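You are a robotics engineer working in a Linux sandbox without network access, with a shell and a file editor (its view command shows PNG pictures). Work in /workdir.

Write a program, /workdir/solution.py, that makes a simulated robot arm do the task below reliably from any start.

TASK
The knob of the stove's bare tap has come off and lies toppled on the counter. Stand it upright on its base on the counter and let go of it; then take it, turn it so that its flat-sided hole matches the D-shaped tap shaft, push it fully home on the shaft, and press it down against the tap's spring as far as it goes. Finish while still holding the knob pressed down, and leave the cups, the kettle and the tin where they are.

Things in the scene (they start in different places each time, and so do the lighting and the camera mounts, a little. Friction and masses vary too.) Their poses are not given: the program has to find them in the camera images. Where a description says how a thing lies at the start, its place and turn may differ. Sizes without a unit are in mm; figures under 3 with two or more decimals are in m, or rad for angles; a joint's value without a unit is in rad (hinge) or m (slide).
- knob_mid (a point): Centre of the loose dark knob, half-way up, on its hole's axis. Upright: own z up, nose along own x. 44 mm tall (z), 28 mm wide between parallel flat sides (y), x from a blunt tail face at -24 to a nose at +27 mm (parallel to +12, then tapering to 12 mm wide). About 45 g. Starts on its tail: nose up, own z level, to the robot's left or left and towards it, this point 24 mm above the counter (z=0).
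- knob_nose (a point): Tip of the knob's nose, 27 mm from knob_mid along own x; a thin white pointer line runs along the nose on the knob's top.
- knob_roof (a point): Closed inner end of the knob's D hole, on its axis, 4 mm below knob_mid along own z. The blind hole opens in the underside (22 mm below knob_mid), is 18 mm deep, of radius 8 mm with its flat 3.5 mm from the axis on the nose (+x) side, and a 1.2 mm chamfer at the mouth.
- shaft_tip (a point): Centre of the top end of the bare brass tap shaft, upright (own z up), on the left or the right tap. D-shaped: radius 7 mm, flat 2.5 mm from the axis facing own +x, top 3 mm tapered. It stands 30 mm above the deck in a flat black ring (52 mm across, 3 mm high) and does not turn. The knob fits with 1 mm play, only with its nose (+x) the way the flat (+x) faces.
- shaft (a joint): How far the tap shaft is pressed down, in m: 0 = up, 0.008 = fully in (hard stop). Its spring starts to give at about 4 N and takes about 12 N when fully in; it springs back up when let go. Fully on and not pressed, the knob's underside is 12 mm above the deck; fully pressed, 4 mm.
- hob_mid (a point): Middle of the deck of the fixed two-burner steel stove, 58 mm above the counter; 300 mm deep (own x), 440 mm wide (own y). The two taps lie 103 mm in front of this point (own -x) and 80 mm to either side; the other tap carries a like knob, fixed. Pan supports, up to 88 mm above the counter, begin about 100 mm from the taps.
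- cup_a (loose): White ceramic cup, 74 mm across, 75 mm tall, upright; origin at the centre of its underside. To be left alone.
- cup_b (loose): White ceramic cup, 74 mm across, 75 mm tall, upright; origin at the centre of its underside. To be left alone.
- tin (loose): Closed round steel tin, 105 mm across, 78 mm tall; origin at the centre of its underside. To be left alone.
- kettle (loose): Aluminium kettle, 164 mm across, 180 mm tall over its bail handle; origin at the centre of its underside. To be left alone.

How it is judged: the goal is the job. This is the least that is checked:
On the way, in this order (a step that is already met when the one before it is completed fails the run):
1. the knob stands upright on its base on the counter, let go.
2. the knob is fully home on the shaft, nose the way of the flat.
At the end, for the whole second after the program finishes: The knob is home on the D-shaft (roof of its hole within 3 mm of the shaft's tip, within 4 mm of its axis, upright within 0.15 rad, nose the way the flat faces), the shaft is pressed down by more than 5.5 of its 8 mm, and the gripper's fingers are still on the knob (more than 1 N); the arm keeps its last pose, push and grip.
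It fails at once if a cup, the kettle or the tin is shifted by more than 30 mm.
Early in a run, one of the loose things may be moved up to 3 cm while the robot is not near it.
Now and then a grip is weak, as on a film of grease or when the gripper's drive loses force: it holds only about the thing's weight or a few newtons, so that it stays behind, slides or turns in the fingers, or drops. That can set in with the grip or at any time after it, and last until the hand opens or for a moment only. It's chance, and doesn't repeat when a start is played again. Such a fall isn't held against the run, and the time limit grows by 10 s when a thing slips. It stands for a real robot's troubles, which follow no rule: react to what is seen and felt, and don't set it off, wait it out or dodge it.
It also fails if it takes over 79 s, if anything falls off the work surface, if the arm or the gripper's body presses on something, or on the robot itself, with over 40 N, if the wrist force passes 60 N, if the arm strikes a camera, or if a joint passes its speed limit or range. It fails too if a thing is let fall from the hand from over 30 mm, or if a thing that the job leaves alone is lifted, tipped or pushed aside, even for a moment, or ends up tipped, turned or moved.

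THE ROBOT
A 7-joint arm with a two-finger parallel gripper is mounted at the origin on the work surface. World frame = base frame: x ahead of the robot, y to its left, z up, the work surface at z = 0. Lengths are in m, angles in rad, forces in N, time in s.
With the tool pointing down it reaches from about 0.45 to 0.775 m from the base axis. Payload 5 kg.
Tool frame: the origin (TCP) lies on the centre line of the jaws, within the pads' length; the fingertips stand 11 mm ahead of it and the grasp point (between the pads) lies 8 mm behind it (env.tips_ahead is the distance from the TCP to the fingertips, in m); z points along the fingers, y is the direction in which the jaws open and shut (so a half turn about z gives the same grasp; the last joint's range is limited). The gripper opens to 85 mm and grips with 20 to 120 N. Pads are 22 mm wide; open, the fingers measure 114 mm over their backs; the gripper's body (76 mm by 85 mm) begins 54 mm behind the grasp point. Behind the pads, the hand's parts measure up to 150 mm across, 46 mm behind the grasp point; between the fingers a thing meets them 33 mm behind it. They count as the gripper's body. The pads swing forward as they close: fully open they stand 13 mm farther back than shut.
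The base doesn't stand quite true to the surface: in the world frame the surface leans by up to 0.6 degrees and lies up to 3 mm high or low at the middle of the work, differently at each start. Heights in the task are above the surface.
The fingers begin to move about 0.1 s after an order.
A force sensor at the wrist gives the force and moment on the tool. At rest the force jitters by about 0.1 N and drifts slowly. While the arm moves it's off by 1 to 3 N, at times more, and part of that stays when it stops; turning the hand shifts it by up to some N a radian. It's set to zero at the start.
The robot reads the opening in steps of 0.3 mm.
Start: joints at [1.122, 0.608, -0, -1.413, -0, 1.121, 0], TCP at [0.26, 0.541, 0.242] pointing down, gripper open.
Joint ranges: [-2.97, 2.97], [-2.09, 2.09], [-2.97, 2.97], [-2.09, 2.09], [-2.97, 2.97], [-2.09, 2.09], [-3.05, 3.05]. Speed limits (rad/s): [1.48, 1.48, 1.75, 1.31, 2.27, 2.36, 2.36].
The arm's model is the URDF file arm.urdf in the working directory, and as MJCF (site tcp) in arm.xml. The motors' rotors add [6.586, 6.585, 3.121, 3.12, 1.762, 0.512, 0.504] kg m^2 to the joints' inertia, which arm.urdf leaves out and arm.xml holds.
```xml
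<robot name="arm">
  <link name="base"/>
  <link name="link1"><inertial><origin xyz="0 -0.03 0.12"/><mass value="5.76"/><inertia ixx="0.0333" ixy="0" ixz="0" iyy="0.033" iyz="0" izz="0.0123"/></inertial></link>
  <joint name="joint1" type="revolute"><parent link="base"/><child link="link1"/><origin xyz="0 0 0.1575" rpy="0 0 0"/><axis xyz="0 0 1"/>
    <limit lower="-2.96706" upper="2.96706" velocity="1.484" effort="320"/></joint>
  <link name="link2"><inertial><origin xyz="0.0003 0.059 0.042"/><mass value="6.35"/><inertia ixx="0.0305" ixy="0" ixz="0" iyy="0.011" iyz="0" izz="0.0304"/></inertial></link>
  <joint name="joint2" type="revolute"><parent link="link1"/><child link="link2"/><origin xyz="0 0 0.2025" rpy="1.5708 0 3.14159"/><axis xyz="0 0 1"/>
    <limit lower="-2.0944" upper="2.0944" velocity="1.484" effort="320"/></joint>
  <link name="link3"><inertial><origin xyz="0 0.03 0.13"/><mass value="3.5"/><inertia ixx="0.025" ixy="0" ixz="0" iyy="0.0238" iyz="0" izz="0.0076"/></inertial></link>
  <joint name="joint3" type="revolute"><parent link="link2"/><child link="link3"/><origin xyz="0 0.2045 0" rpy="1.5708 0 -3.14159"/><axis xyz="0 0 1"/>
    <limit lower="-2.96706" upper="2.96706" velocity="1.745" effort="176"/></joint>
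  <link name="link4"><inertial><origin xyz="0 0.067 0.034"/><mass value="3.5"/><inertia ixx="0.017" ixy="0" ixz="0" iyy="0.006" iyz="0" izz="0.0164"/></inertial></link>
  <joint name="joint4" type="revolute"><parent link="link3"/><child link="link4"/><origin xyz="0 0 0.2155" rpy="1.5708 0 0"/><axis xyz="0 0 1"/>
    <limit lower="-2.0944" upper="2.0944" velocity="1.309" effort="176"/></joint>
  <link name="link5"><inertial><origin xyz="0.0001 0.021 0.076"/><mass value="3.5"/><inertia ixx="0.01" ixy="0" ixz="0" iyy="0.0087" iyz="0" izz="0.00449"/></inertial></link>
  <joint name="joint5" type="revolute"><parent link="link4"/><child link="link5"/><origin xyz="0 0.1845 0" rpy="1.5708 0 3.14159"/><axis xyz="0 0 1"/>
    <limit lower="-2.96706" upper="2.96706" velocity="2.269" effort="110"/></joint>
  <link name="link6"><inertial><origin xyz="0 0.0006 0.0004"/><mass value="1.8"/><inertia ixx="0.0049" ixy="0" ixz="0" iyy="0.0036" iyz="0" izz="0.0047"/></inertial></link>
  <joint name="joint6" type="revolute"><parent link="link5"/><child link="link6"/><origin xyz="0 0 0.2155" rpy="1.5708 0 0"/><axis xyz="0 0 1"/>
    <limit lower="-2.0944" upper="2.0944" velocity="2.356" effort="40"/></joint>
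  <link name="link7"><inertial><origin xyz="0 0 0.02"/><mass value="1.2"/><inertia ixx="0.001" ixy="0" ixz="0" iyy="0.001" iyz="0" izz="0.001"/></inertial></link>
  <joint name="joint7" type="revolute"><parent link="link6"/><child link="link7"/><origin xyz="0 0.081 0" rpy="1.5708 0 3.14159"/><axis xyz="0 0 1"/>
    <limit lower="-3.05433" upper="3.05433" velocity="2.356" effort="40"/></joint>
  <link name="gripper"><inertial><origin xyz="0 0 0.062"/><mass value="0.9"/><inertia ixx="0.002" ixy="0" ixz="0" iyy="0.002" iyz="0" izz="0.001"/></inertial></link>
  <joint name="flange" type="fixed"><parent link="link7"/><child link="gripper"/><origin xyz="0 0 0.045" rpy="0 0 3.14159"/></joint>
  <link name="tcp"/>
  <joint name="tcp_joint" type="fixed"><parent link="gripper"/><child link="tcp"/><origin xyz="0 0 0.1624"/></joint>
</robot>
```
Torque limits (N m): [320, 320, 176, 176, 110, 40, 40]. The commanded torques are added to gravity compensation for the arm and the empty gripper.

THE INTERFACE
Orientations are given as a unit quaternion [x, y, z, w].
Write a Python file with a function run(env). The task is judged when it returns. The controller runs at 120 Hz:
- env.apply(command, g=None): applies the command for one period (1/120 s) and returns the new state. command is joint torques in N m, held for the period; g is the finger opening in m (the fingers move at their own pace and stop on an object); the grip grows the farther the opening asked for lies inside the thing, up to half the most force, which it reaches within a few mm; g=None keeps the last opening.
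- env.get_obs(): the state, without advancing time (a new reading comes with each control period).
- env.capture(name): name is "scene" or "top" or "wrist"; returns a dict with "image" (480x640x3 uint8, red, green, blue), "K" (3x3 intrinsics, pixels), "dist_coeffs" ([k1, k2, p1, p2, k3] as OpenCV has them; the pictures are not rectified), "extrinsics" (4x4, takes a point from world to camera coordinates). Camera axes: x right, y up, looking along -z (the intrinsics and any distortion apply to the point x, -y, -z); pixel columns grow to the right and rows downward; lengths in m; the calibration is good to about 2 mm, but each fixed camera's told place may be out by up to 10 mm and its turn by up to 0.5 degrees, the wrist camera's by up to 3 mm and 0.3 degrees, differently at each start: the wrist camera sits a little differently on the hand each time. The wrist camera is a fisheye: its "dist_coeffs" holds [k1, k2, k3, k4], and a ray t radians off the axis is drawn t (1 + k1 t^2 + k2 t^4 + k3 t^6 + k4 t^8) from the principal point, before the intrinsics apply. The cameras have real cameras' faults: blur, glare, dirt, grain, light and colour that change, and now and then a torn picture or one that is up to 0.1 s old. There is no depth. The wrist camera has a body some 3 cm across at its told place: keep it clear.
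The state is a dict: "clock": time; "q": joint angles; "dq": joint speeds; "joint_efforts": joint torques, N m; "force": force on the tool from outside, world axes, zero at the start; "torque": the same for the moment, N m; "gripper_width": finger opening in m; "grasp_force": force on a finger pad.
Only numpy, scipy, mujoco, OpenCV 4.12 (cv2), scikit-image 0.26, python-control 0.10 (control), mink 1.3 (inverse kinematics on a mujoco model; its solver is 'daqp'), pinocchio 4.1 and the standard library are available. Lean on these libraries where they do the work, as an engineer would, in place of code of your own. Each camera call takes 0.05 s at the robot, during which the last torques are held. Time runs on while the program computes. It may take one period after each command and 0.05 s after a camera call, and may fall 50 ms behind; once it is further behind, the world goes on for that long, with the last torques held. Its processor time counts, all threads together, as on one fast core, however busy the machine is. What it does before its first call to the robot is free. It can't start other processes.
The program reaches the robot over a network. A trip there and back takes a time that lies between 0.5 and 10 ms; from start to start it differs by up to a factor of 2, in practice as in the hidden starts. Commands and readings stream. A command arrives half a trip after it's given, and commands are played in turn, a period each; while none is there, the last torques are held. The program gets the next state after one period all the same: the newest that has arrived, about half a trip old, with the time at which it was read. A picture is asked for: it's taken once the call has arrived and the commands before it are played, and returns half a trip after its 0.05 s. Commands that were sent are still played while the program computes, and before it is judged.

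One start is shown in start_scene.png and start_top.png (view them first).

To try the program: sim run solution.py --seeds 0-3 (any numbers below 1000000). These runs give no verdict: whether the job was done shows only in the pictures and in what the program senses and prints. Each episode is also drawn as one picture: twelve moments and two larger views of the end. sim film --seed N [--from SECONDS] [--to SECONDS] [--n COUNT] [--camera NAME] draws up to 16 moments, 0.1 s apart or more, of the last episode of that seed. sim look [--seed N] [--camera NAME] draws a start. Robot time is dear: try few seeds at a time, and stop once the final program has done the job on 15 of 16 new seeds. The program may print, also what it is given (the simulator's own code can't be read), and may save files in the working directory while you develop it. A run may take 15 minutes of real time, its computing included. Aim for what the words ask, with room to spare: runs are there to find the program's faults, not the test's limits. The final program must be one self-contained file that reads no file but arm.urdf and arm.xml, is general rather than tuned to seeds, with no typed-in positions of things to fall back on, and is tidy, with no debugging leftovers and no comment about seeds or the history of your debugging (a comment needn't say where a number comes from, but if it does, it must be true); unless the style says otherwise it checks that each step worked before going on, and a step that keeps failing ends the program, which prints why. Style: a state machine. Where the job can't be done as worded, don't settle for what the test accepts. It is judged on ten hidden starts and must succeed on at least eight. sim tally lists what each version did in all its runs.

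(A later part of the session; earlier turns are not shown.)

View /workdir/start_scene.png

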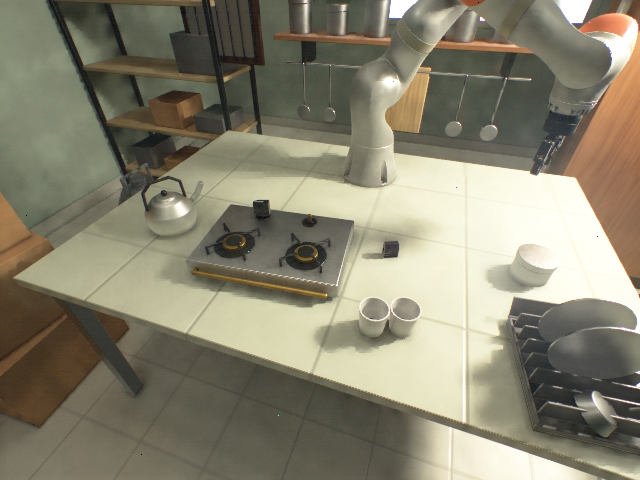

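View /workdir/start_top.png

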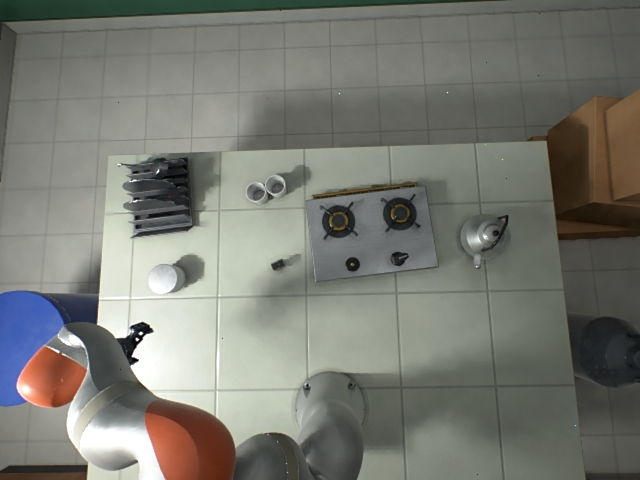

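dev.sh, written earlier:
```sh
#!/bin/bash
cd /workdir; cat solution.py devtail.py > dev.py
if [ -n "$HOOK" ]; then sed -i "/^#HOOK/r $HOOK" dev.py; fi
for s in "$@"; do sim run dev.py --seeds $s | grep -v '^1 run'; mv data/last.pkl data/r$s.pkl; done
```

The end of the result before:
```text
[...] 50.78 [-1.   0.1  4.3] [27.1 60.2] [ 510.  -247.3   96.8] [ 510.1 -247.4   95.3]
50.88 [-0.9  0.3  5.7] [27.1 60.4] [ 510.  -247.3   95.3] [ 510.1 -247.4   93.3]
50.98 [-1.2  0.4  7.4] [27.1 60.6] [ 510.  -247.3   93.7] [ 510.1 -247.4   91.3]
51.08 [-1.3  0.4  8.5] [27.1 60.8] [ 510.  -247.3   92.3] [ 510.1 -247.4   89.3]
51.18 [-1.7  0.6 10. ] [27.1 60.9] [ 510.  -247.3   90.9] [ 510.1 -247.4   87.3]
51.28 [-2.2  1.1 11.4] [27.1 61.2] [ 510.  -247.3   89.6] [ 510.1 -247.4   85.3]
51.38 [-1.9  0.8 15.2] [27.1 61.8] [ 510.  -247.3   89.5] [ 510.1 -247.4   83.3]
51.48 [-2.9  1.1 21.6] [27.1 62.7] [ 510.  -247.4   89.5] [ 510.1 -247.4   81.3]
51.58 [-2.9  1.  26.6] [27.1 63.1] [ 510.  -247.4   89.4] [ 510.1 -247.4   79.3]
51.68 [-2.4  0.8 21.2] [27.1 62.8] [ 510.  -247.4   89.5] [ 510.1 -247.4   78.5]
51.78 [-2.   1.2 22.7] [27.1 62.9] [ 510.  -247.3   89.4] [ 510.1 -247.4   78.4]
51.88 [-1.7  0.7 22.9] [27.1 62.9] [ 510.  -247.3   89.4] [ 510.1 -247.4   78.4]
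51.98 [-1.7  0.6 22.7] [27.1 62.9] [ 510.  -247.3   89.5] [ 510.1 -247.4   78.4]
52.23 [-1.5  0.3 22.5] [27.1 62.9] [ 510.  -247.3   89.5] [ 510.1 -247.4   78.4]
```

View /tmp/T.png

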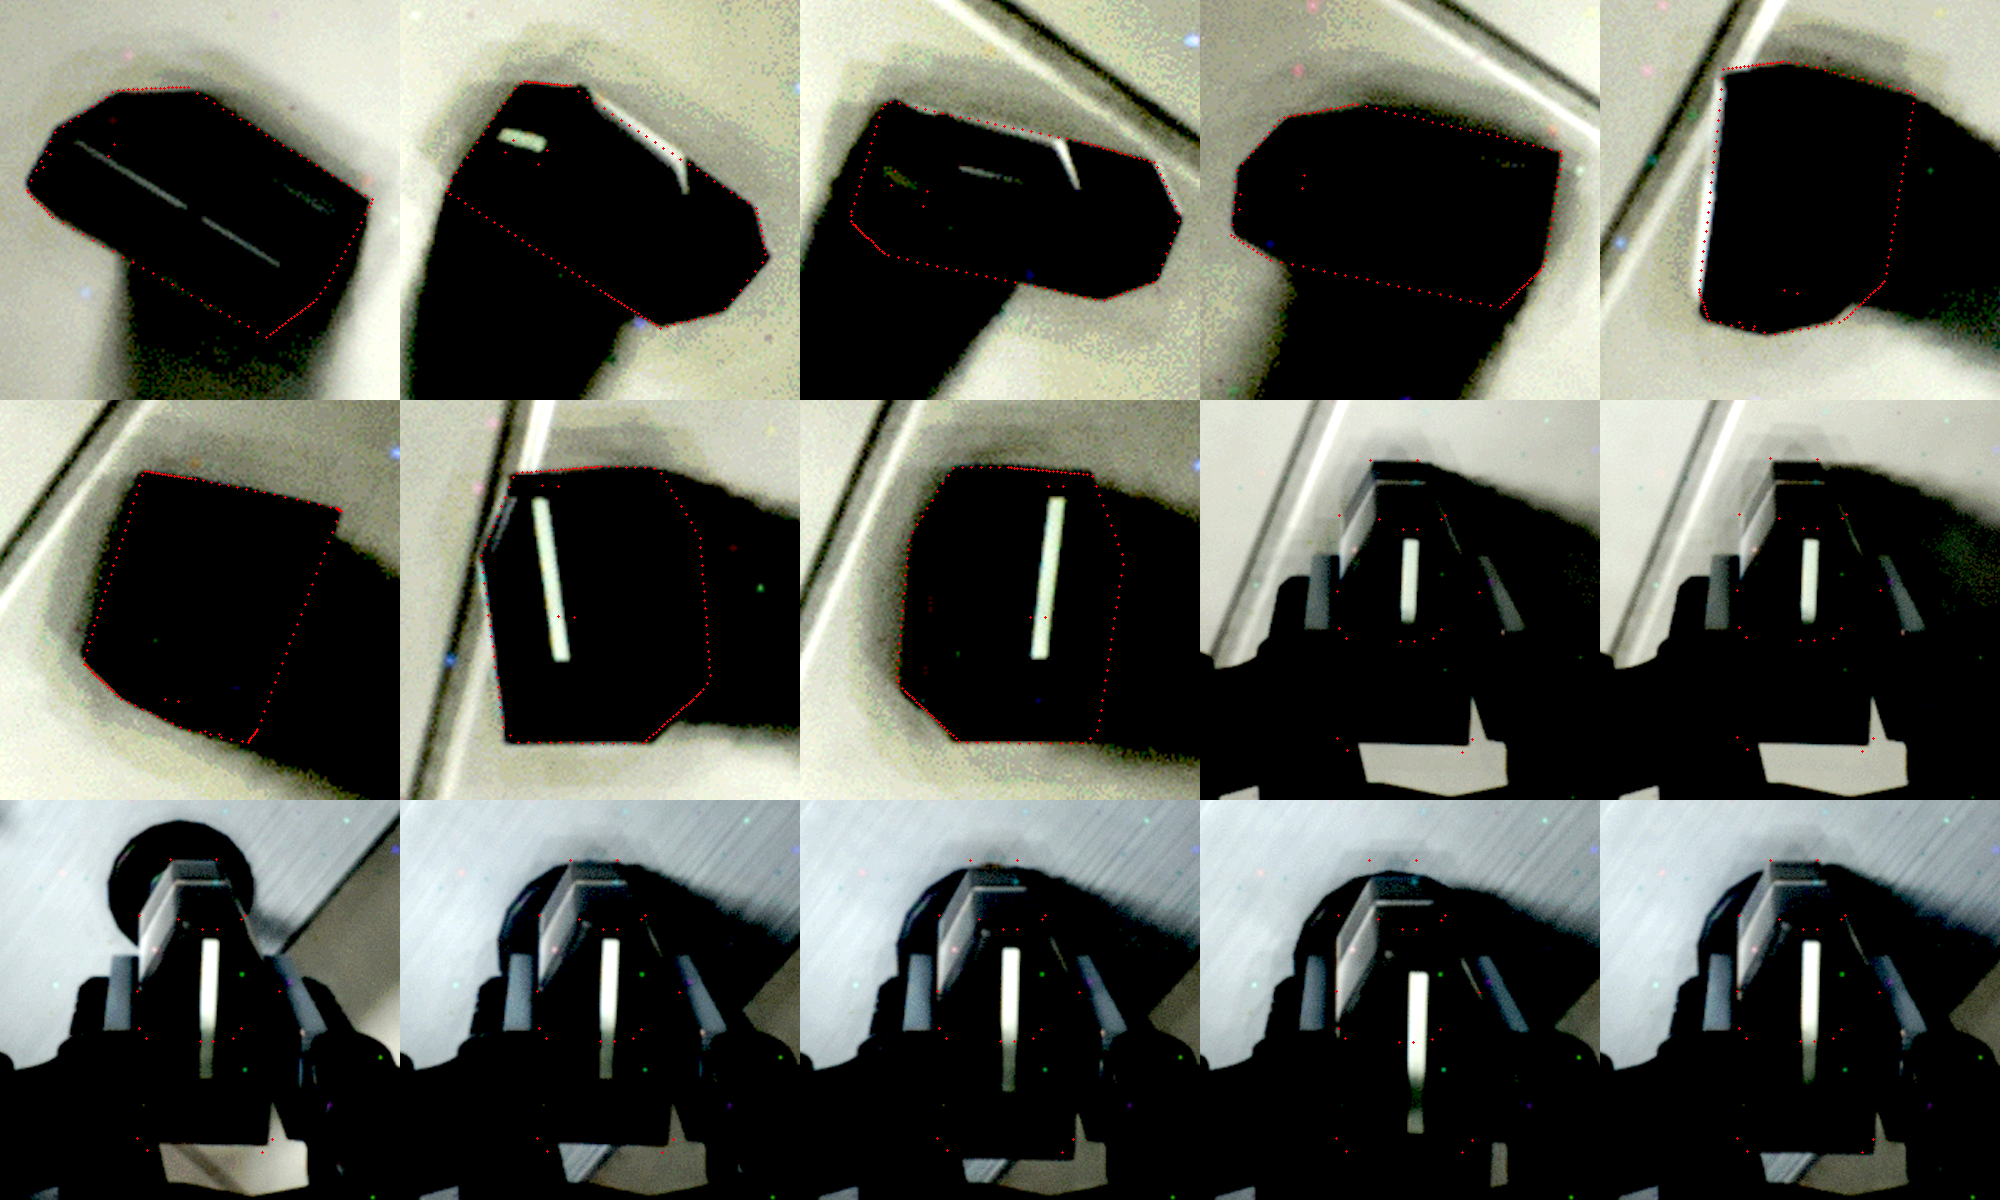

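```bash
cd /workdir; cat > /tmp/t5.py <<'E'
import sys;sys.path.insert(0,'/tmp')
from off import *
from scipy.optimize import least_squares
for s in sys.argv[1:]:
  L,C=load(s)
  for n,a,r in C:
    if n=='find_knob' and r[2].R[2,2]>.5:
        K=r[2];E=[]
        for v in a[0]:
            xs=np.arange(-0.016,0.03,0.0001);ys=np.arange(-0.004,0.004,0.0001)
            P=np.stack([*np.meshgrid(xs,ys,indexing='ij'),np.full((len(xs),len(ys)),.022)],-1);G=v.sample(v.project(place(K,P)))
            pr=G.max(1);th=(np.median(pr[200:350])+np.median(G))/2;i=np.where(pr>th)[0];i=i[np.abs(i-230)<190]
            e=[]
            for a_,b_ in((i[0],i[0]+20),(i[-1],i[-1]-20)):
                j=np.where(G[b_]>th)[0];e.append(v.project(place(K,np.array([xs[a_],ys[j].mean(),.022]))))
            E.append(e);print('w',len(j)*.1,end=' ')
        for k in(0,1):
            print(least_squares(lambda p:np.concatenate([v.project(place(K,p))-e[k] for v,e in zip(a[0],E)]),[0,0,.022]).x*1e3,end='')
        print()
E
python /tmp/t5.py 1
python - <<'E'
s=open('solution.py').read()
def rep(a,b,n=1):
    global s
    assert s.count(a)>=1,a
    s=s.replace(a,b)
rep("POINTER_ENDS, POINTER_HALF_WIDTH = (0.001, 0.025), 0.0014","POINTER_ENDS, POINTER_HALF_WIDTH = (-0.007, 0.023), 0.0014")
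rep('"""Centre of the top of the tap\'s black ring, and how well its outline fits."""','"""Centre of the tap\'s black ring, half-way up, and how well its outline fits."""')
rep("place(self.stove, self.taps[0]) + RING_HEIGHT * Z","place(self.stove, self.taps[0]) + RING_HEIGHT / 2 * Z")
rep("tip = ring + (SHAFT_HEIGHT - RING_HEIGHT) * Z","tip = ring + (SHAFT_HEIGHT - RING_HEIGHT / 2) * Z")
a=s.index("def pointer_evidence");b=s.index("Sighting = ")
s=s[:a]+'''def pointer_evidence(views, knob):
    """Up to +1 if the white line shows where this pose puts it; negative if it is in plain sight and does not."""
    line = np.linspace([-0.003, 0, KNOB_HALF_HEIGHT], [0.019, 0, KNOB_HALF_HEIGHT], 10)
    patch = place(knob, line + np.linspace(-0.006, 0.006, 13)[:, None, None] * Y)
    votes = []
    for view in views:
        facing = unit(view.eye - patch[6, 5]) @ knob.R[:, 2]
        if facing > 0.1:
            grey = view.sample(view.project(patch))
            contrast = np.median(grey[4:9].max(0) - np.maximum(grey[:2].mean(0), grey[-2:].mean(0)))
            votes.append(np.interp(contrast, [0.02, 0.12], [-facing, 1]))
    return max(votes, default=0.0)


'''+s[b:]
rep('''Sighting = namedtuple("Sighting", "fit pointer pose")''','''Sighting = namedtuple("Sighting", "fit pointer expected pose")''')
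rep('''def find_knob(views, guess, floor, tick):
    """The resting pose near the guess that best explains the knob's silhouettes and its white line."""
''','''def find_knob(views, guess, floor, expected, tick):
    """The resting pose near the guess that best explains the knob's silhouettes and its white line.

    Near ties go to a pose that is close to the expected rotation, if there is one.
    """
''')
rep('''                found.append(Sighting(fit, pointer_evidence(views, twin), twin))
    return max(found, key=lambda s: s.fit + 0.1 * s.pointer)''','''                close = expected is not None and np.trace(expected.T @ twin.R) > 2
                found.append(Sighting(fit, pointer_evidence(views, twin), close, twin))
    return max(found, key=lambda s: s.fit + 0.1 * s.pointer + 0.06 * s.expected)''')
a=s.index("def find_pointer");b=s.index("# ----",a)
s=s[:a]+'''def find_pointer(view, knob):
    """How far ahead of its place in this pose the tip of the held knob's white line appears; None if unseen."""
    xs, ys = np.arange(-0.018, 0.032, 0.0002), np.arange(-0.008, 0.0081, 0.0004)
    patch = level(np.stack(np.meshgrid(xs, ys, indexing="ij"), -1), KNOB_HALF_HEIGHT)
    grey = cv2.blur(view.sample(view.project(place(knob, patch))), (3, 1))
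    ridge = (grey[:, 8:-8] - np.maximum(grey[:, :-16], grey[:, 16:])).clip(0)
    column = np.argmax(np.sqrt(ridge).sum(0))
    profile = ridge[:, max(column - 2, 0):column + 3].max(1)
    stretch = 30
    behind = np.lib.stride_tricks.sliding_window_view(profile, stretch).min(1)
    if behind.max() < 0.05:
        return None
    last = np.flatnonzero(behind > 0.4 * behind.max())[-1]
    half = np.median(profile[last:last + stretch]) / 2
    beyond = np.flatnonzero(profile[last + stretch // 2:] < half)
    return xs[last + stretch // 2 + beyond[0]] - POINTER_ENDS[1] if len(beyond) else None


'''+s[b:]
rep("compose(self.arm.pose(), self.in_hand), self.tick)","compose(self.arm.pose(), self.in_hand))")
rep("abs(self.pointer_at_grip[0]) > 0.003","abs(self.pointer_at_grip) > 0.004")
rep('''        sight = place(self.in_hand, POINTER.mean(0)) - self.camera
        return (offset - self.pointer_at_grip)[0] * sight[2] / sight[0]''','''        sight = place(self.in_hand, POINTER[2:].mean(0) + offset * X) - self.camera
        return (offset - self.pointer_at_grip) * sight[2] / sight[0]''')
rep('''        self.knob = resting(xy, turn(heading(xy)), self.floor_at(xy))
''','''        self.expected = AS_TOPPLED if self.grip_width is None else None
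        self.knob = resting(xy, AS_TOPPLED, self.floor_at(xy))
''')
rep('''        expect_upright = self.knob.R[2, 2] > 0.5
        yaw = heading(self.knob.R[:, 0]) if expect_upright else heading(guess)
''','''        yaw = heading(self.knob.R[:, 0]) if self.knob.R[2, 2] > 0.5 else heading(guess)
''')
rep("seen = find_knob(views, guess, floor, self.tick)\n            if seen.fit > 0.35 and seen.pointer > 0.3:","seen = find_knob(views, guess, floor, self.expected, self.tick)\n            if seen.fit > 0.35 and (seen.expected or seen.pointer > 0.5):")
rep('''        self.knob, on_counter = seen.pose, not''','''        self.knob, self.expected, on_counter = seen.pose, seen.pose.R, not''')
rep('''        self.knob, self.in_hand = compose(release, self.in_hand), None
''','''        self.knob, self.in_hand = compose(release, self.in_hand), None
        self.expected = self.knob.R
''')
rep('''        self.plan = None
''','''        self.expected = None        # the rotation that the next look should find it in, if known
        self.plan = None
''')
rep('''

def resting(''','''
AS_TOPPLED = turn(-1.2) @ turn(-np.pi / 2, Y)  # on its tail, its top to the left and a little towards the robot


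def resting(''')
rep("> full + 0.005:","> full + 0.005 or arm.obs[\"grasp_force\"] < 10:")
open('solution.py','w').write(s)
E
sed -i "s/None if r is None else r\*1e3/None if r is None else round(r*1e3,2)/" devtail.py; sed -i 's/r\[2\]/r[-1]/g' /tmp/off.py /tmp/t5.py
python - <<'E'
import sys;sys.path.insert(0,'/tmp')
from off import *
L,C=load(1)
for n,a,r in C:
    if n=='find_pointer': print(find_pointer(*a[:2]))
m=L['maps'];v=View(*L['shots'][6]);im=(v.plan(BENCH,0.03,v.rgb)*120).clip(0,255)
im[...,0]+=m[.025].clip(0)*600;cv2.imwrite('/tmp/T.png',cv2.resize(im.clip(0,255).astype('u1')[::-1,::-1,::-1],None,fx=3,fy=3))
E
./dev.sh 0
```

View /tmp/T.png

```text
w 2.3000000000000003 w 2.4000000000000004 [-6.28  0.29 25.63][22.88  0.77 25.45]
-2.463307335887066e-16
-0.0004000000000002439
-2.463307335887066e-16
-2.463307335887066e-16
-0.0020000000000002342
-0.007000000000000204
-0.0004000000000002439
seed 0: ran (45.7 s, 0.16 s of it while the program computed)
  peaks (forces smoothed over 0.04 s; joint_speed as a share of its limit): {'wrist_N': 27.63, 'joint_speed': 0.81}
  printed:
      0.3 s  survey
      1.3 s  measure_tap
                intersect_sightings [ 494.62 -273.1    60.71] [-0.9  -1.94 -0.55] 0.20
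                find_flat -38.5 3
      7.5 s  search_knob
      8.3 s  measure_knob
                find_knob fit 0.51 ptr 1.0 [554.92 392.09  27.45] up [ 1.  0. -0.] x [-0.  0.] z [-0.65  0.76]
     12.0 s  shift
     17.2 s  measure_knob
                find_knob fit 0.52 ptr 1.0 [492.66 308.1   27.26] up [ 1.  0. -0.] x [-0.  0.] z [-0.66  0.75]
     20.1 s  roll
     27.5 s  measure_knob
                find_knob fit 0.56 ptr 1.0 [493.09 307.59  24.48] up [0. 0. 1.] x [ 0.65 -0.76] z [0. 0.]
     35.3 s  take
                find_pointer 0.8
                find_pointer 1.0
     38.0 s  carry
                find_pointer 0.6
     41.5 s  fit_on_shaft
     42.6 s  press
                find_pointer -0.0
             knob 24.9 of 26 mm down, slid 2.1 mm, 21.7 N felt, grip 68 N
     44.4 s  done: the knob is home and held pressed down
       final offset [ 0.22  0.15 -1.  ] F [ 1.21 -2.06 21.46] wrist mean 99 max gap 0.067
seed 0 drawn, picture: /workdir/pics/film_23_0.png
```

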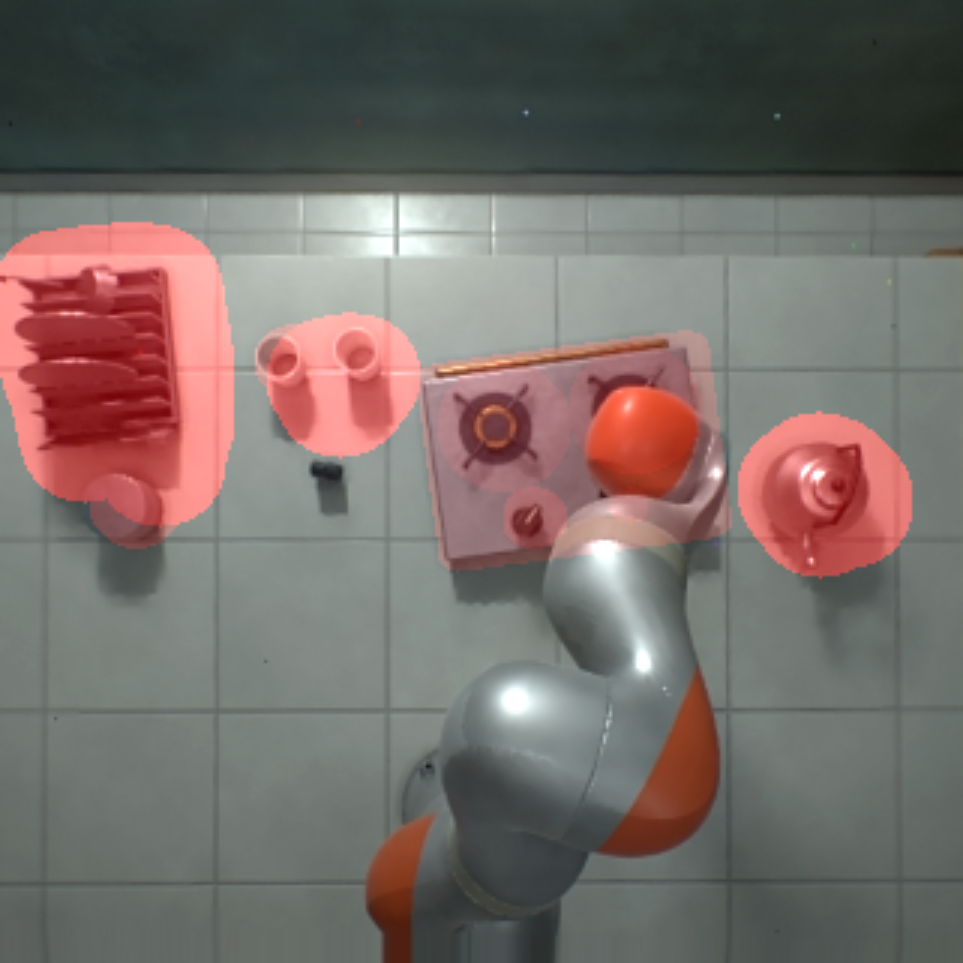

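```bash
cd /workdir; python /tmp/t5.py 0; python /tmp/off.py 0; cat > /tmp/t6.py <<'E'
import pickle,numpy as np,sys
np.set_printoptions(precision=1,suppress=True,linewidth=170)
for s in sys.argv[1:]:
    T=pickle.load(open(f'/workdir/data/r{s}.pkl','rb'))['trace']
    soft=~np.isnan(T[:,16]);e=np.where(soft[:-1]&~soft[1:])[0]
    for i in list(e)+[len(T)-1]: print(s,T[i,0].round(1),T[i,13:16]*1e3,T[i,8:11]-T[i-60,8:11])
    g=np.where((T[:-1,12]<10)&(T[1:,12]>=10))[0]
    for i in g: print(' grasp',T[i,0].round(1),T[i,13:16]*1e3,T[i+15,8:11]-T[i-15,8:11],T[i+15,11]*1e3)
E
python /tmp/t6.py 0 1
```

View /tmp/T.png

```text
0 16.2 [492.8 308.4  35.4] [-0.7 -0.3  0.4]
0 26.5 [495.1 305.2  29.4] [-2.7 -0.2 14.5]
0 44.4 [ 494.9 -273.1   92.2] [ 0.9 -0.4 -4.2]
 grasp 14.3 [554.9 392.1  35.4] [-0.3 -0.5  4.3] 26.505000000000003
 grasp 22.5 [490.3 310.7  30.8] [-0.1  0.1  2.2] 27.063
 grasp 36.8 [493.2 307.6  35.7] [-0.2  0.2  5.2] 26.784000000000002
1 15.9 [427.9 289.   31.8] [-0.5  0.4  0.7]
1 31.3 [428.5 285.7  26.9] [-1.6  1.9 15.7]
1 44.9 [ 509.6 -247.1   93.4] [ 0.9 -0.6 -4.3]
1 47.5 [ 509.5 -247.1   89.4] [ 1.4 -0.5 -3.9]
1 49.6 [ 510.1 -247.3   83.9] [-0.4 -0.3 -0.4]
1 52.2 [ 510.  -247.3   89.5] [ 1.1 -0.9 -4. ]
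 grasp 14.1 [574.4 245.3  30.1] [-0.2 -0.1  6.1] 26.505000000000003
 grasp 26.5 [426.  292.1  27.5] [-0.2  0.3  2.8] 26.784000000000002
 grasp 37.6 [427.9 287.9  31.7] [-0.1 -0.6  7.7] 26.784000000000002
 grasp 45.8 [ 509.6 -247.1   97.5] [-0.3  0.2  3.6] 27.063
 grasp 48.5 [ 509.5 -247.1   97.5] [-0.1 -0.   3.3] 27.063
 grasp 50.6 [ 510.1 -247.3   97.5] [0.1 0.4 3.3] 27.063
Traceback (most recent call last):
AttributeError: 'Pose' object has no attribute 'shape'

During handling of the above exception, another exception occurred:

Traceback (most recent call last):
  File "/tmp/t5.py", line 5, in <module>
    L,C=load(s)
        ~~~~^^^
  File "/tmp/off.py", line 16, in load
    return L,[(n,dec(a),dec(r)) for n,a,r in L['calls']]
                 ~~~^^^
  File "/tmp/off.py", line 14, in dec
    return Pose(*t) if len(t)==2 and np.shape(t[1])==(3,3) else t
                                     ~~~~~~~~^^^^^^
ValueError: setting an array element with a sequence. The requested array has an inhomogeneous shape after 2 dimensions. The detected shape was (2, 3) + inhomogeneous part.
Traceback (most recent call last):
AttributeError: 'Pose' object has no attribute 'shape'

During handling of the above exception, another exception occurred:

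Traceback (most recent call last):
  File "/tmp/off.py", line 28, in <module>
    L,C=load(s)
        ~~~~^^^
  File "/tmp/off.py", line 16, in load
    return L,[(n,dec(a),dec(r)) for n,a,r in L['calls']]
                 ~~~^^^
  File "/tmp/off.py", line 14, in dec
    return Pose(*t) if len(t)==2 and np.shape(t[1])==(3,3) else t
                                     ~~~~~~~~^^^^^^
ValueError: setting an array element with a sequence. The requested array has an inhomogeneous shape after 2 dimensions. The detected shape was (2, 3) + inhomogeneous part.
```

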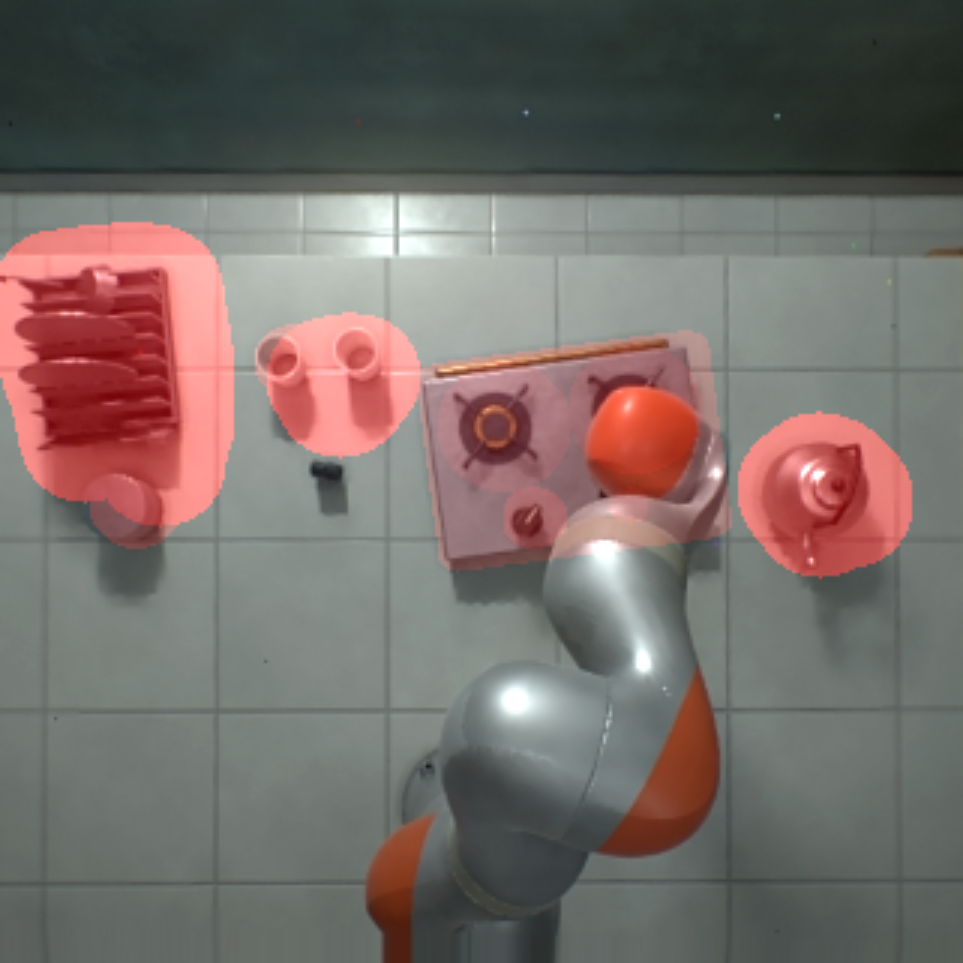

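```bash
cd /workdir; sed -i 's/np.shape(t\[1\])==(3,3)/getattr(t[1],"shape",0)==(3,3)/' /tmp/off.py; python /tmp/t5.py 0; python /tmp/off.py 0
```

View /tmp/T.png

```text
w 3.0 w 3.2 [-6.43  0.12 25.81][23.54  0.24 25.75]
```

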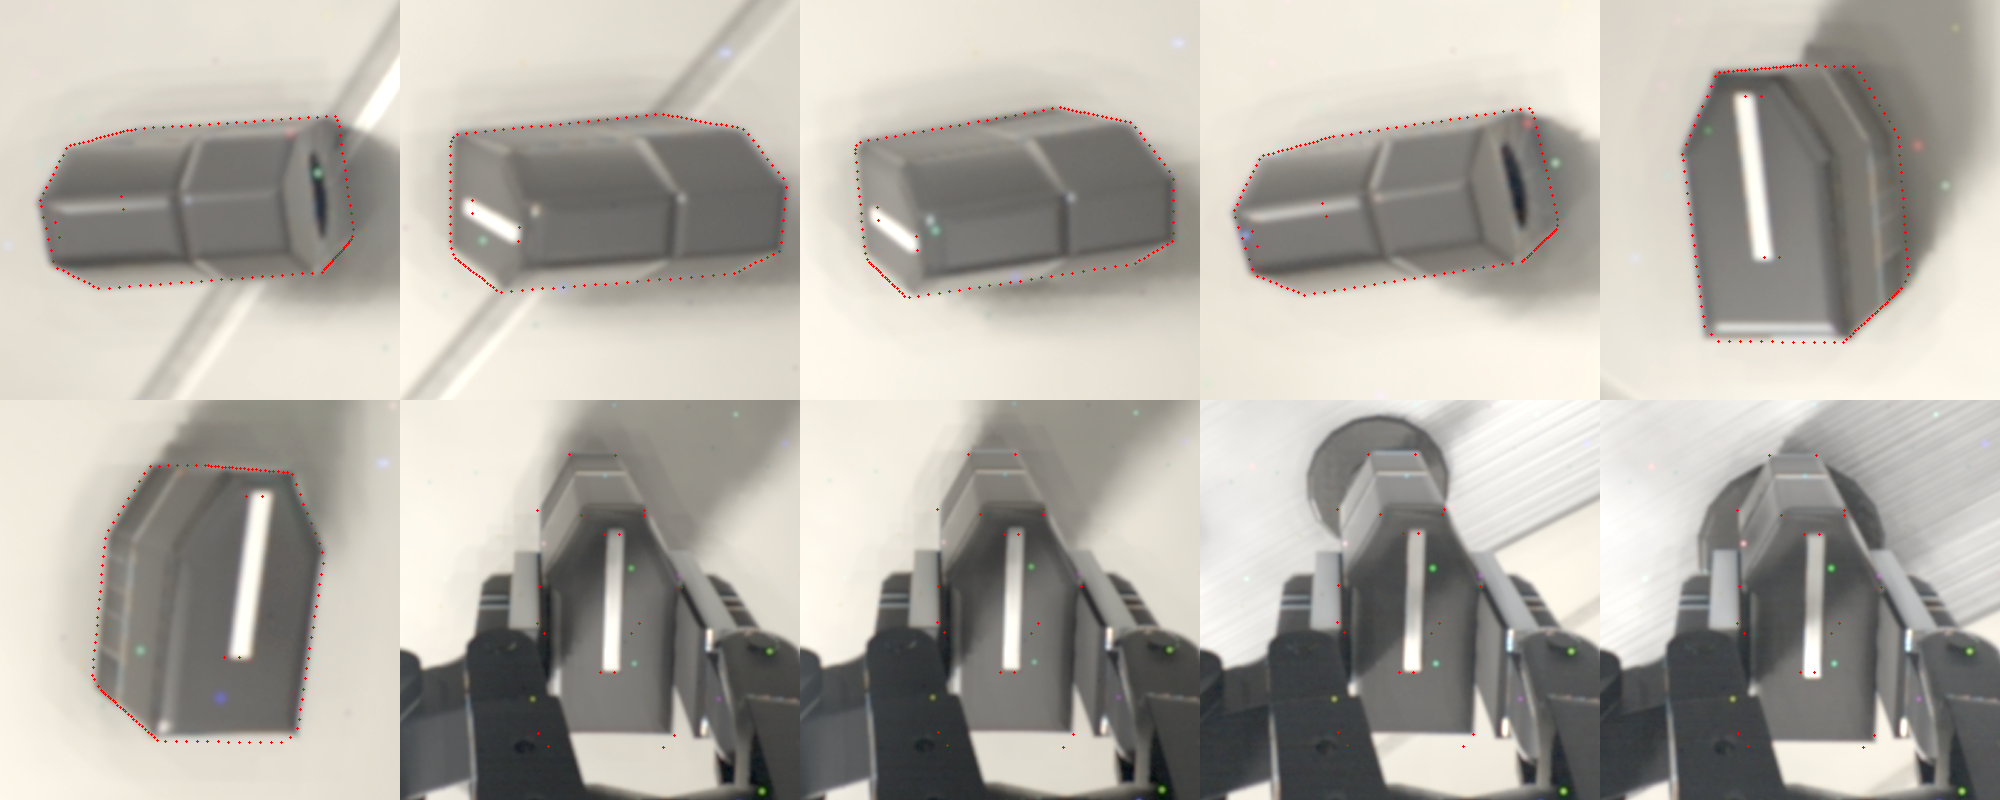

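```bash
cd /workdir; cat > /tmp/ed.py <<'E'
class Ed:
    def __init__(s): s.s=open('/workdir/solution.py').read()
    def __call__(s,a,b):
        assert s.s.count(a)==1,(s.s.count(a),a)
        s.s=s.s.replace(a,b)
    def cut(s,a,b,new):
        i=s.s.index(a);j=s.s.index(b,i);s.s=s.s[:i]+new+s.s[j:]
    def save(s): open('/workdir/solution.py','w').write(s.s)
E
python - <<'E'
import sys;sys.path.insert(0,'/tmp')
from ed import Ed
r=Ed()
r.cut("KNOB_PLAN =","\n# How the job","""KNOB_PLAN = 1e-3 * np.array([[27, 6], [12, 14], [-24, 14], [-24, -14], [12, -14], [27, -6]])
POINTER_ENDS, POINTER_HALF_WIDTH, POINTER_HEIGHT = (-0.0065, 0.0235), 0.0015, 0.023
""")
r("side * POINTER_HALF_WIDTH, KNOB_HALF_HEIGHT]","side * POINTER_HALF_WIDTH, POINTER_HEIGHT]")
r("np.linspace([-0.003, 0, KNOB_HALF_HEIGHT], [0.019, 0, KNOB_HALF_HEIGHT], 10)","np.linspace([-0.003, 0, POINTER_HEIGHT], [0.019, 0, POINTER_HEIGHT], 10)")
r('indexing="ij"), -1), KNOB_HALF_HEIGHT)','indexing="ij"), -1), POINTER_HEIGHT)')
r("np.arange(-0.018, 0.032, 0.0002)","np.arange(-0.018, 0.032, 0.0001)")
r("stretch = 30","stretch = 60")
r("    return cv2.morphologyEx(busy.astype(np.uint8), cv2.MORPH_OPEN, BENCH.disc(0.08)) > 0","    return cv2.dilate(cv2.erode(busy.astype(np.uint8), BENCH.disc(0.08)), BENCH.disc(0.055)) > 0")
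r("""        self.planner.set_map(heights, find_clutter(views, beside_stove, self.tick))""","""        self.planner.set_map(heights, find_clutter(views, beside_stove & (heights == 0), self.tick))""")
r("""                        cost = (self.travel_time(q) + 2 * abs(lean - np.pi / 4)
                                + 6 * np.linalg.norm(shift) + abs(yaw))
""","""                        cost = seconds + 2 * abs(lean - np.pi / 4) + 6 * np.linalg.norm(shift) + abs(yaw)
""")
r("""                in_knob = compose(inverse(knob), grip)
                for shift""","""                in_knob = compose(inverse(knob), grip)
                # With the camera on the tail's side, the hand must half turn before it takes the knob.
                seconds = self.travel_time(q) + 1.3 * (in_knob.R[0, 0] < -0.1)
                for shift""")
r("abs(slide) > 0.002","abs(slide) > 0.003")
r("abs(depth - full) < 0.003","abs(depth - full) < 0.0035")
r.save()
E
(./dev.sh 2 3 4 5) 2>&1
```

```text
seed 2: ran (36.47 s, 0.1 s of it while the program computed)
  peaks (forces smoothed over 0.04 s; joint_speed as a share of its limit): {'wrist_N': 27.55, 'joint_speed': 0.8}
  printed:
      0.3 s  survey
      1.3 s  measure_tap
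                intersect_sightings [ 473.53 -273.31   54.39] [-1.21 -2.64 -0.75] 0.10
                find_flat -84.1 3
      7.5 s  search_knob
      8.2 s  measure_knob
                find_knob fit 0.52 ptr 1.0 [558.02 367.38  22.68] up [ 1.  0. -0.] x [-0.  0.] z [-0.78  0.63]
     11.8 s  roll
     20.8 s  measure_knob
                find_knob fit 0.54 ptr 1.0 [525.6  400.25  21.05] up [0. 0. 1.] x [ 0.78 -0.63] z [0. 0.]
     25.6 s  take
                find_pointer -0.1
                find_pointer -0.2
     28.7 s  carry
                find_pointer -0.6
     32.5 s  fit_on_shaft
     33.5 s  press
                find_pointer -0.6
             knob 22.7 of 26 mm down, slid 1.3 mm, 22.0 N felt, grip 62 N
     35.2 s  done: the knob is home and held pressed down
       final offset [0.03 0.17 1.98] F [-0.58  0.16 21.48] wrist mean 91 max gap 0.067
seed 2 drawn, picture: /workdir/pics/film_24_2.png
seed 3: ran (43.73 s, 0.3 s of it while the program computed)
  peaks (forces smoothed over 0.04 s; joint_speed as a share of its limit): {'wrist_N': 27.65, 'joint_speed': 0.81}
  printed:
      0.3 s  survey
      1.4 s  measure_tap
                intersect_sightings [ 473.59 -293.63   54.73] [-0.31 -0.39 -0.11] 0.18
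                find_flat -67.8 3
      7.6 s  search_knob
      8.4 s  measure_knob
                find_knob fit 0.50 ptr 1.0 [601.17 355.84  19.22] up [ 1.  0. -0.] x [-0.  0.] z [-0.11  0.99]
     11.3 s  shift
     16.5 s  measure_knob
                find_knob fit 0.52 ptr 1.0 [532.18 273.98  20.63] up [ 1.  0. -0.] x [-0.  0.] z [-0.1   0.99]
     19.4 s  roll
     29.6 s  measure_knob
                find_knob fit 0.53 ptr 1.0 [532.01 272.49  18.06] up [0. 0. 1.] x [ 0.09 -1.  ] z [0. 0.]
     33.5 s  take
                find_pointer -1.1
                find_pointer -1.0
     36.3 s  carry
                find_pointer -1.2
     39.7 s  fit_on_shaft
     40.8 s  press
                find_pointer -1.2
             knob 24.1 of 26 mm down, slid 0.3 mm, 21.8 N felt, grip 62 N
     42.4 s  done: the knob is home and held pressed down
       final offset [0.23 0.18 1.63] F [ 0.24 -0.47 21.42] wrist mean 37 max gap 0.067
seed 3 drawn, picture: /workdir/pics/film_25_3.png
seed 4: ran (35.07 s, 0.26 s of it while the program computed)
  peaks (forces smoothed over 0.04 s; joint_speed as a share of its limit): {'wrist_N': 27.84, 'joint_speed': 0.81}
  printed:
      0.3 s  survey
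      1.4 s  measure_tap
                intersect_sightings [ 514.59 -255.37   59.4 ] [-0.12  0.05  0.02] 0.21
                find_flat -75.4 3
      7.4 s  search_knob
      8.2 s  measure_knob
                find_knob fit 0.51 ptr 1.0 [593.21 317.52  21.88] up [ 1.  0. -0.] x [-0.  0.] z [-0.56  0.83]
     11.8 s  roll
     20.2 s  measure_knob
                find_knob fit 0.51 ptr 1.0 [595.66 314.07  18.88] up [0. 0. 1.] x [ 0.56 -0.83] z [0. 0.]
     24.7 s  take
                find_pointer 0.7
                find_pointer 1.2
     27.8 s  carry
                find_pointer 0.2
     31.0 s  fit_on_shaft
     32.1 s  press
                find_pointer 0.4
             knob 23.7 of 26 mm down, slid 0.8 mm, 22.5 N felt, grip 62 N
     33.8 s  done: the knob is home and held pressed down
       final offset [0.1  0.13 1.49] F [ 0.8   1.21 21.84] wrist mean 107 max gap 0.067
seed 4 drawn, picture: /workdir/pics/film_26_4.png
seed 5: ran (44.11 s, 0.35 s of it while the program computed)
  peaks (forces smoothed over 0.04 s; joint_speed as a share of its limit): {'wrist_N': 30.79, 'joint_speed': 0.81}
  printed:
      0.3 s  survey
      1.3 s  measure_tap
                intersect_sightings [520.63 -79.54  54.46] [-1.51  1.58  0.45] 0.10
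                find_flat -80.9 3
      6.9 s  search_knob
      7.7 s  measure_knob
                find_knob fit 0.51 ptr 1.0 [489.24 255.79  22.93] up [ 1.  0. -0.] x [-0.  0.] z [-0.44  0.9 ]
     10.7 s  roll
     20.3 s  measure_knob
                find_knob fit 0.55 ptr 1.0 [490.56 253.32  19.75] up [0. 0. 1.] x [ 0.43 -0.9 ] z [0. 0.]
     23.7 s  take
                find_pointer None
             failed: the knob is not where it should be in the hand
     25.6 s  put_back
     26.7 s  measure_knob
                find_knob fit 0.58 ptr 1.0 [490.95 253.43  19.89] up [0. 0. 1.] x [ 0.43 -0.9 ] z [0. 0.]
     29.3 s  take
                find_pointer None
             failed: the knob is not where it should be in the hand
     31.2 s  put_back
     32.7 s  measure_knob
                find_knob fit 0.57 ptr 1.0 [490.56 253.08  19.67] up [0. 0. 1.] x [ 0.43 -0.9 ] z [0. 0.]
     35.3 s  take
                find_pointer None
             failed: the knob is not where it should be in the hand
     37.2 s  put_back
     38.3 s  measure_knob
                find_knob fit 0.58 ptr 1.0 [490.89 253.31  20.01] up [0. 0. 1.] x [ 0.43 -0.9 ] z [0. 0.]
     40.9 s  take
                find_pointer None
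             failed: the knob is not where it should be in the hand
    giving up: take failed 4 times, last because the knob is not where it should be in the hand
       final offset [-333.41   23.72  -57.38] F [ 0.07 -1.48  6.5 ] wrist mean 4 max gap 0.067
seed 5 drawn, picture: /workdir/pics/film_27_5.png
```

```bash
cd /workdir; python /tmp/off.py 5; python /tmp/t6.py 2 3 4 5; python - <<'E'
import sys;sys.path.insert(0,'/tmp')
from off import *
L,C=load(5)
for n,a,r in C:
    if n=='find_pointer':
        v=a[0];print(v.sample(v.project(place(a[1],np.linspace([-.01,0,.023],[.027,0,.023],20)[None]))));print(L['shots'][-1][0]['image'][280:330:5,340:375:3].sum(-1));break
E
```

View /tmp/T.png

```text
2 19.8 [525.9 400.5  20.9] [-2.4 -0.2 14.4]
2 35.2 [ 473.7 -273.3   88.9] [ 0.7 -0.5 -4.3]
 grasp 15.9 [555.2 369.6  26.2] [-0.1 -0.   2.3] 27.063
 grasp 27.5 [525.5 400.7  31.6] [-0.8 -0.5  4.9] 26.784000000000002
3 15.5 [532.6 273.6  26.7] [ 0.2 -0.2  1. ]
3 28.7 [532.4 270.6  22.4] [-1.9  1.8 15.8]
3 42.4 [ 473.8 -293.8   88.9] [ 0.9 -0.5 -4.2]
 grasp 13.5 [601.1 355.8  27.2] [-0.2 -0.1  4.6] 26.784000000000002
 grasp 24.3 [531.8 277.5  24.2] [0.2 0.6 3.4] 27.063
 grasp 35.1 [532.  272.1  29. ] [-0.4 -0.6  5.7] 26.784000000000002
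4 19.3 [595.2 314.3  27.6] [-2.4 -0.1 13.2]
4 33.8 [ 514.7 -255.4   93.4] [ 0.9  0.  -3.6]
 grasp 15.9 [591.2 320.4  25.4] [-0.3  0.1  1.5] 27.063
 grasp 26.6 [595.6 314.3  29.9] [-0.5  0.1  4.2] 27.063
5 19.3 [490.8 252.4  26.8] [-2.5  0.7 15.6]
5 25.7 [490.9 253.4  29.5] [-0.7 -0.4 17.2]
5 31.7 [490.6 253.1  20.8] [-0.8 -0.7  1.4]
5 37.4 [490.9 253.2  29.3] [-0.8 -0.1 17.3]
5 42.8 [491.3 253.4  29.6] [-0.8 -0.6  6.4]
 grasp 15.1 [487.6 258.9  26.4] [0.1 0.2 1.7] 27.063
 grasp 25.2 [490.7 253.3  29.3] [-0.5  0.   4. ] 27.063
 grasp 30.8 [491.2 253.5  29.3] [-0.6 -0.2  5. ] 27.063
 grasp 31.6 [490.6 253.1  20.6] [-4.  -2.4 16.9] 27.342000000000002
 grasp 36.8 [490.8 253.1  29.1] [-0.3 -0.   4.9] 27.063
 grasp 42.4 [491.1 253.3  29.4] [-0.3 -0.3  4.6] 27.063
[[0.   0.   0.07 0.   0.   0.   0.   0.   0.   0.   0.   0.   0.   0.   0.   0.   0.01 0.   0.   0.  ]]
[[0 0 0 0 0 0 0 0 0 0 2 1]
 [0 0 0 0 0 0 0 0 0 0 0 0]
 [0 0 0 0 0 0 0 0 0 0 0 0]
 [0 0 0 0 0 0 0 0 0 0 0 0]
 [0 0 0 0 0 0 0 0 0 0 0 0]
 [0 0 0 0 0 0 0 0 0 0 0 0]
 [0 0 0 0 0 0 0 0 0 0 0 0]
 [0 0 0 0 0 0 0 0 0 0 0 0]
 [0 0 0 0 0 0 0 0 0 0 0 0]
 [0 0 0 0 0 0 0 0 0 0 0 0]]
```

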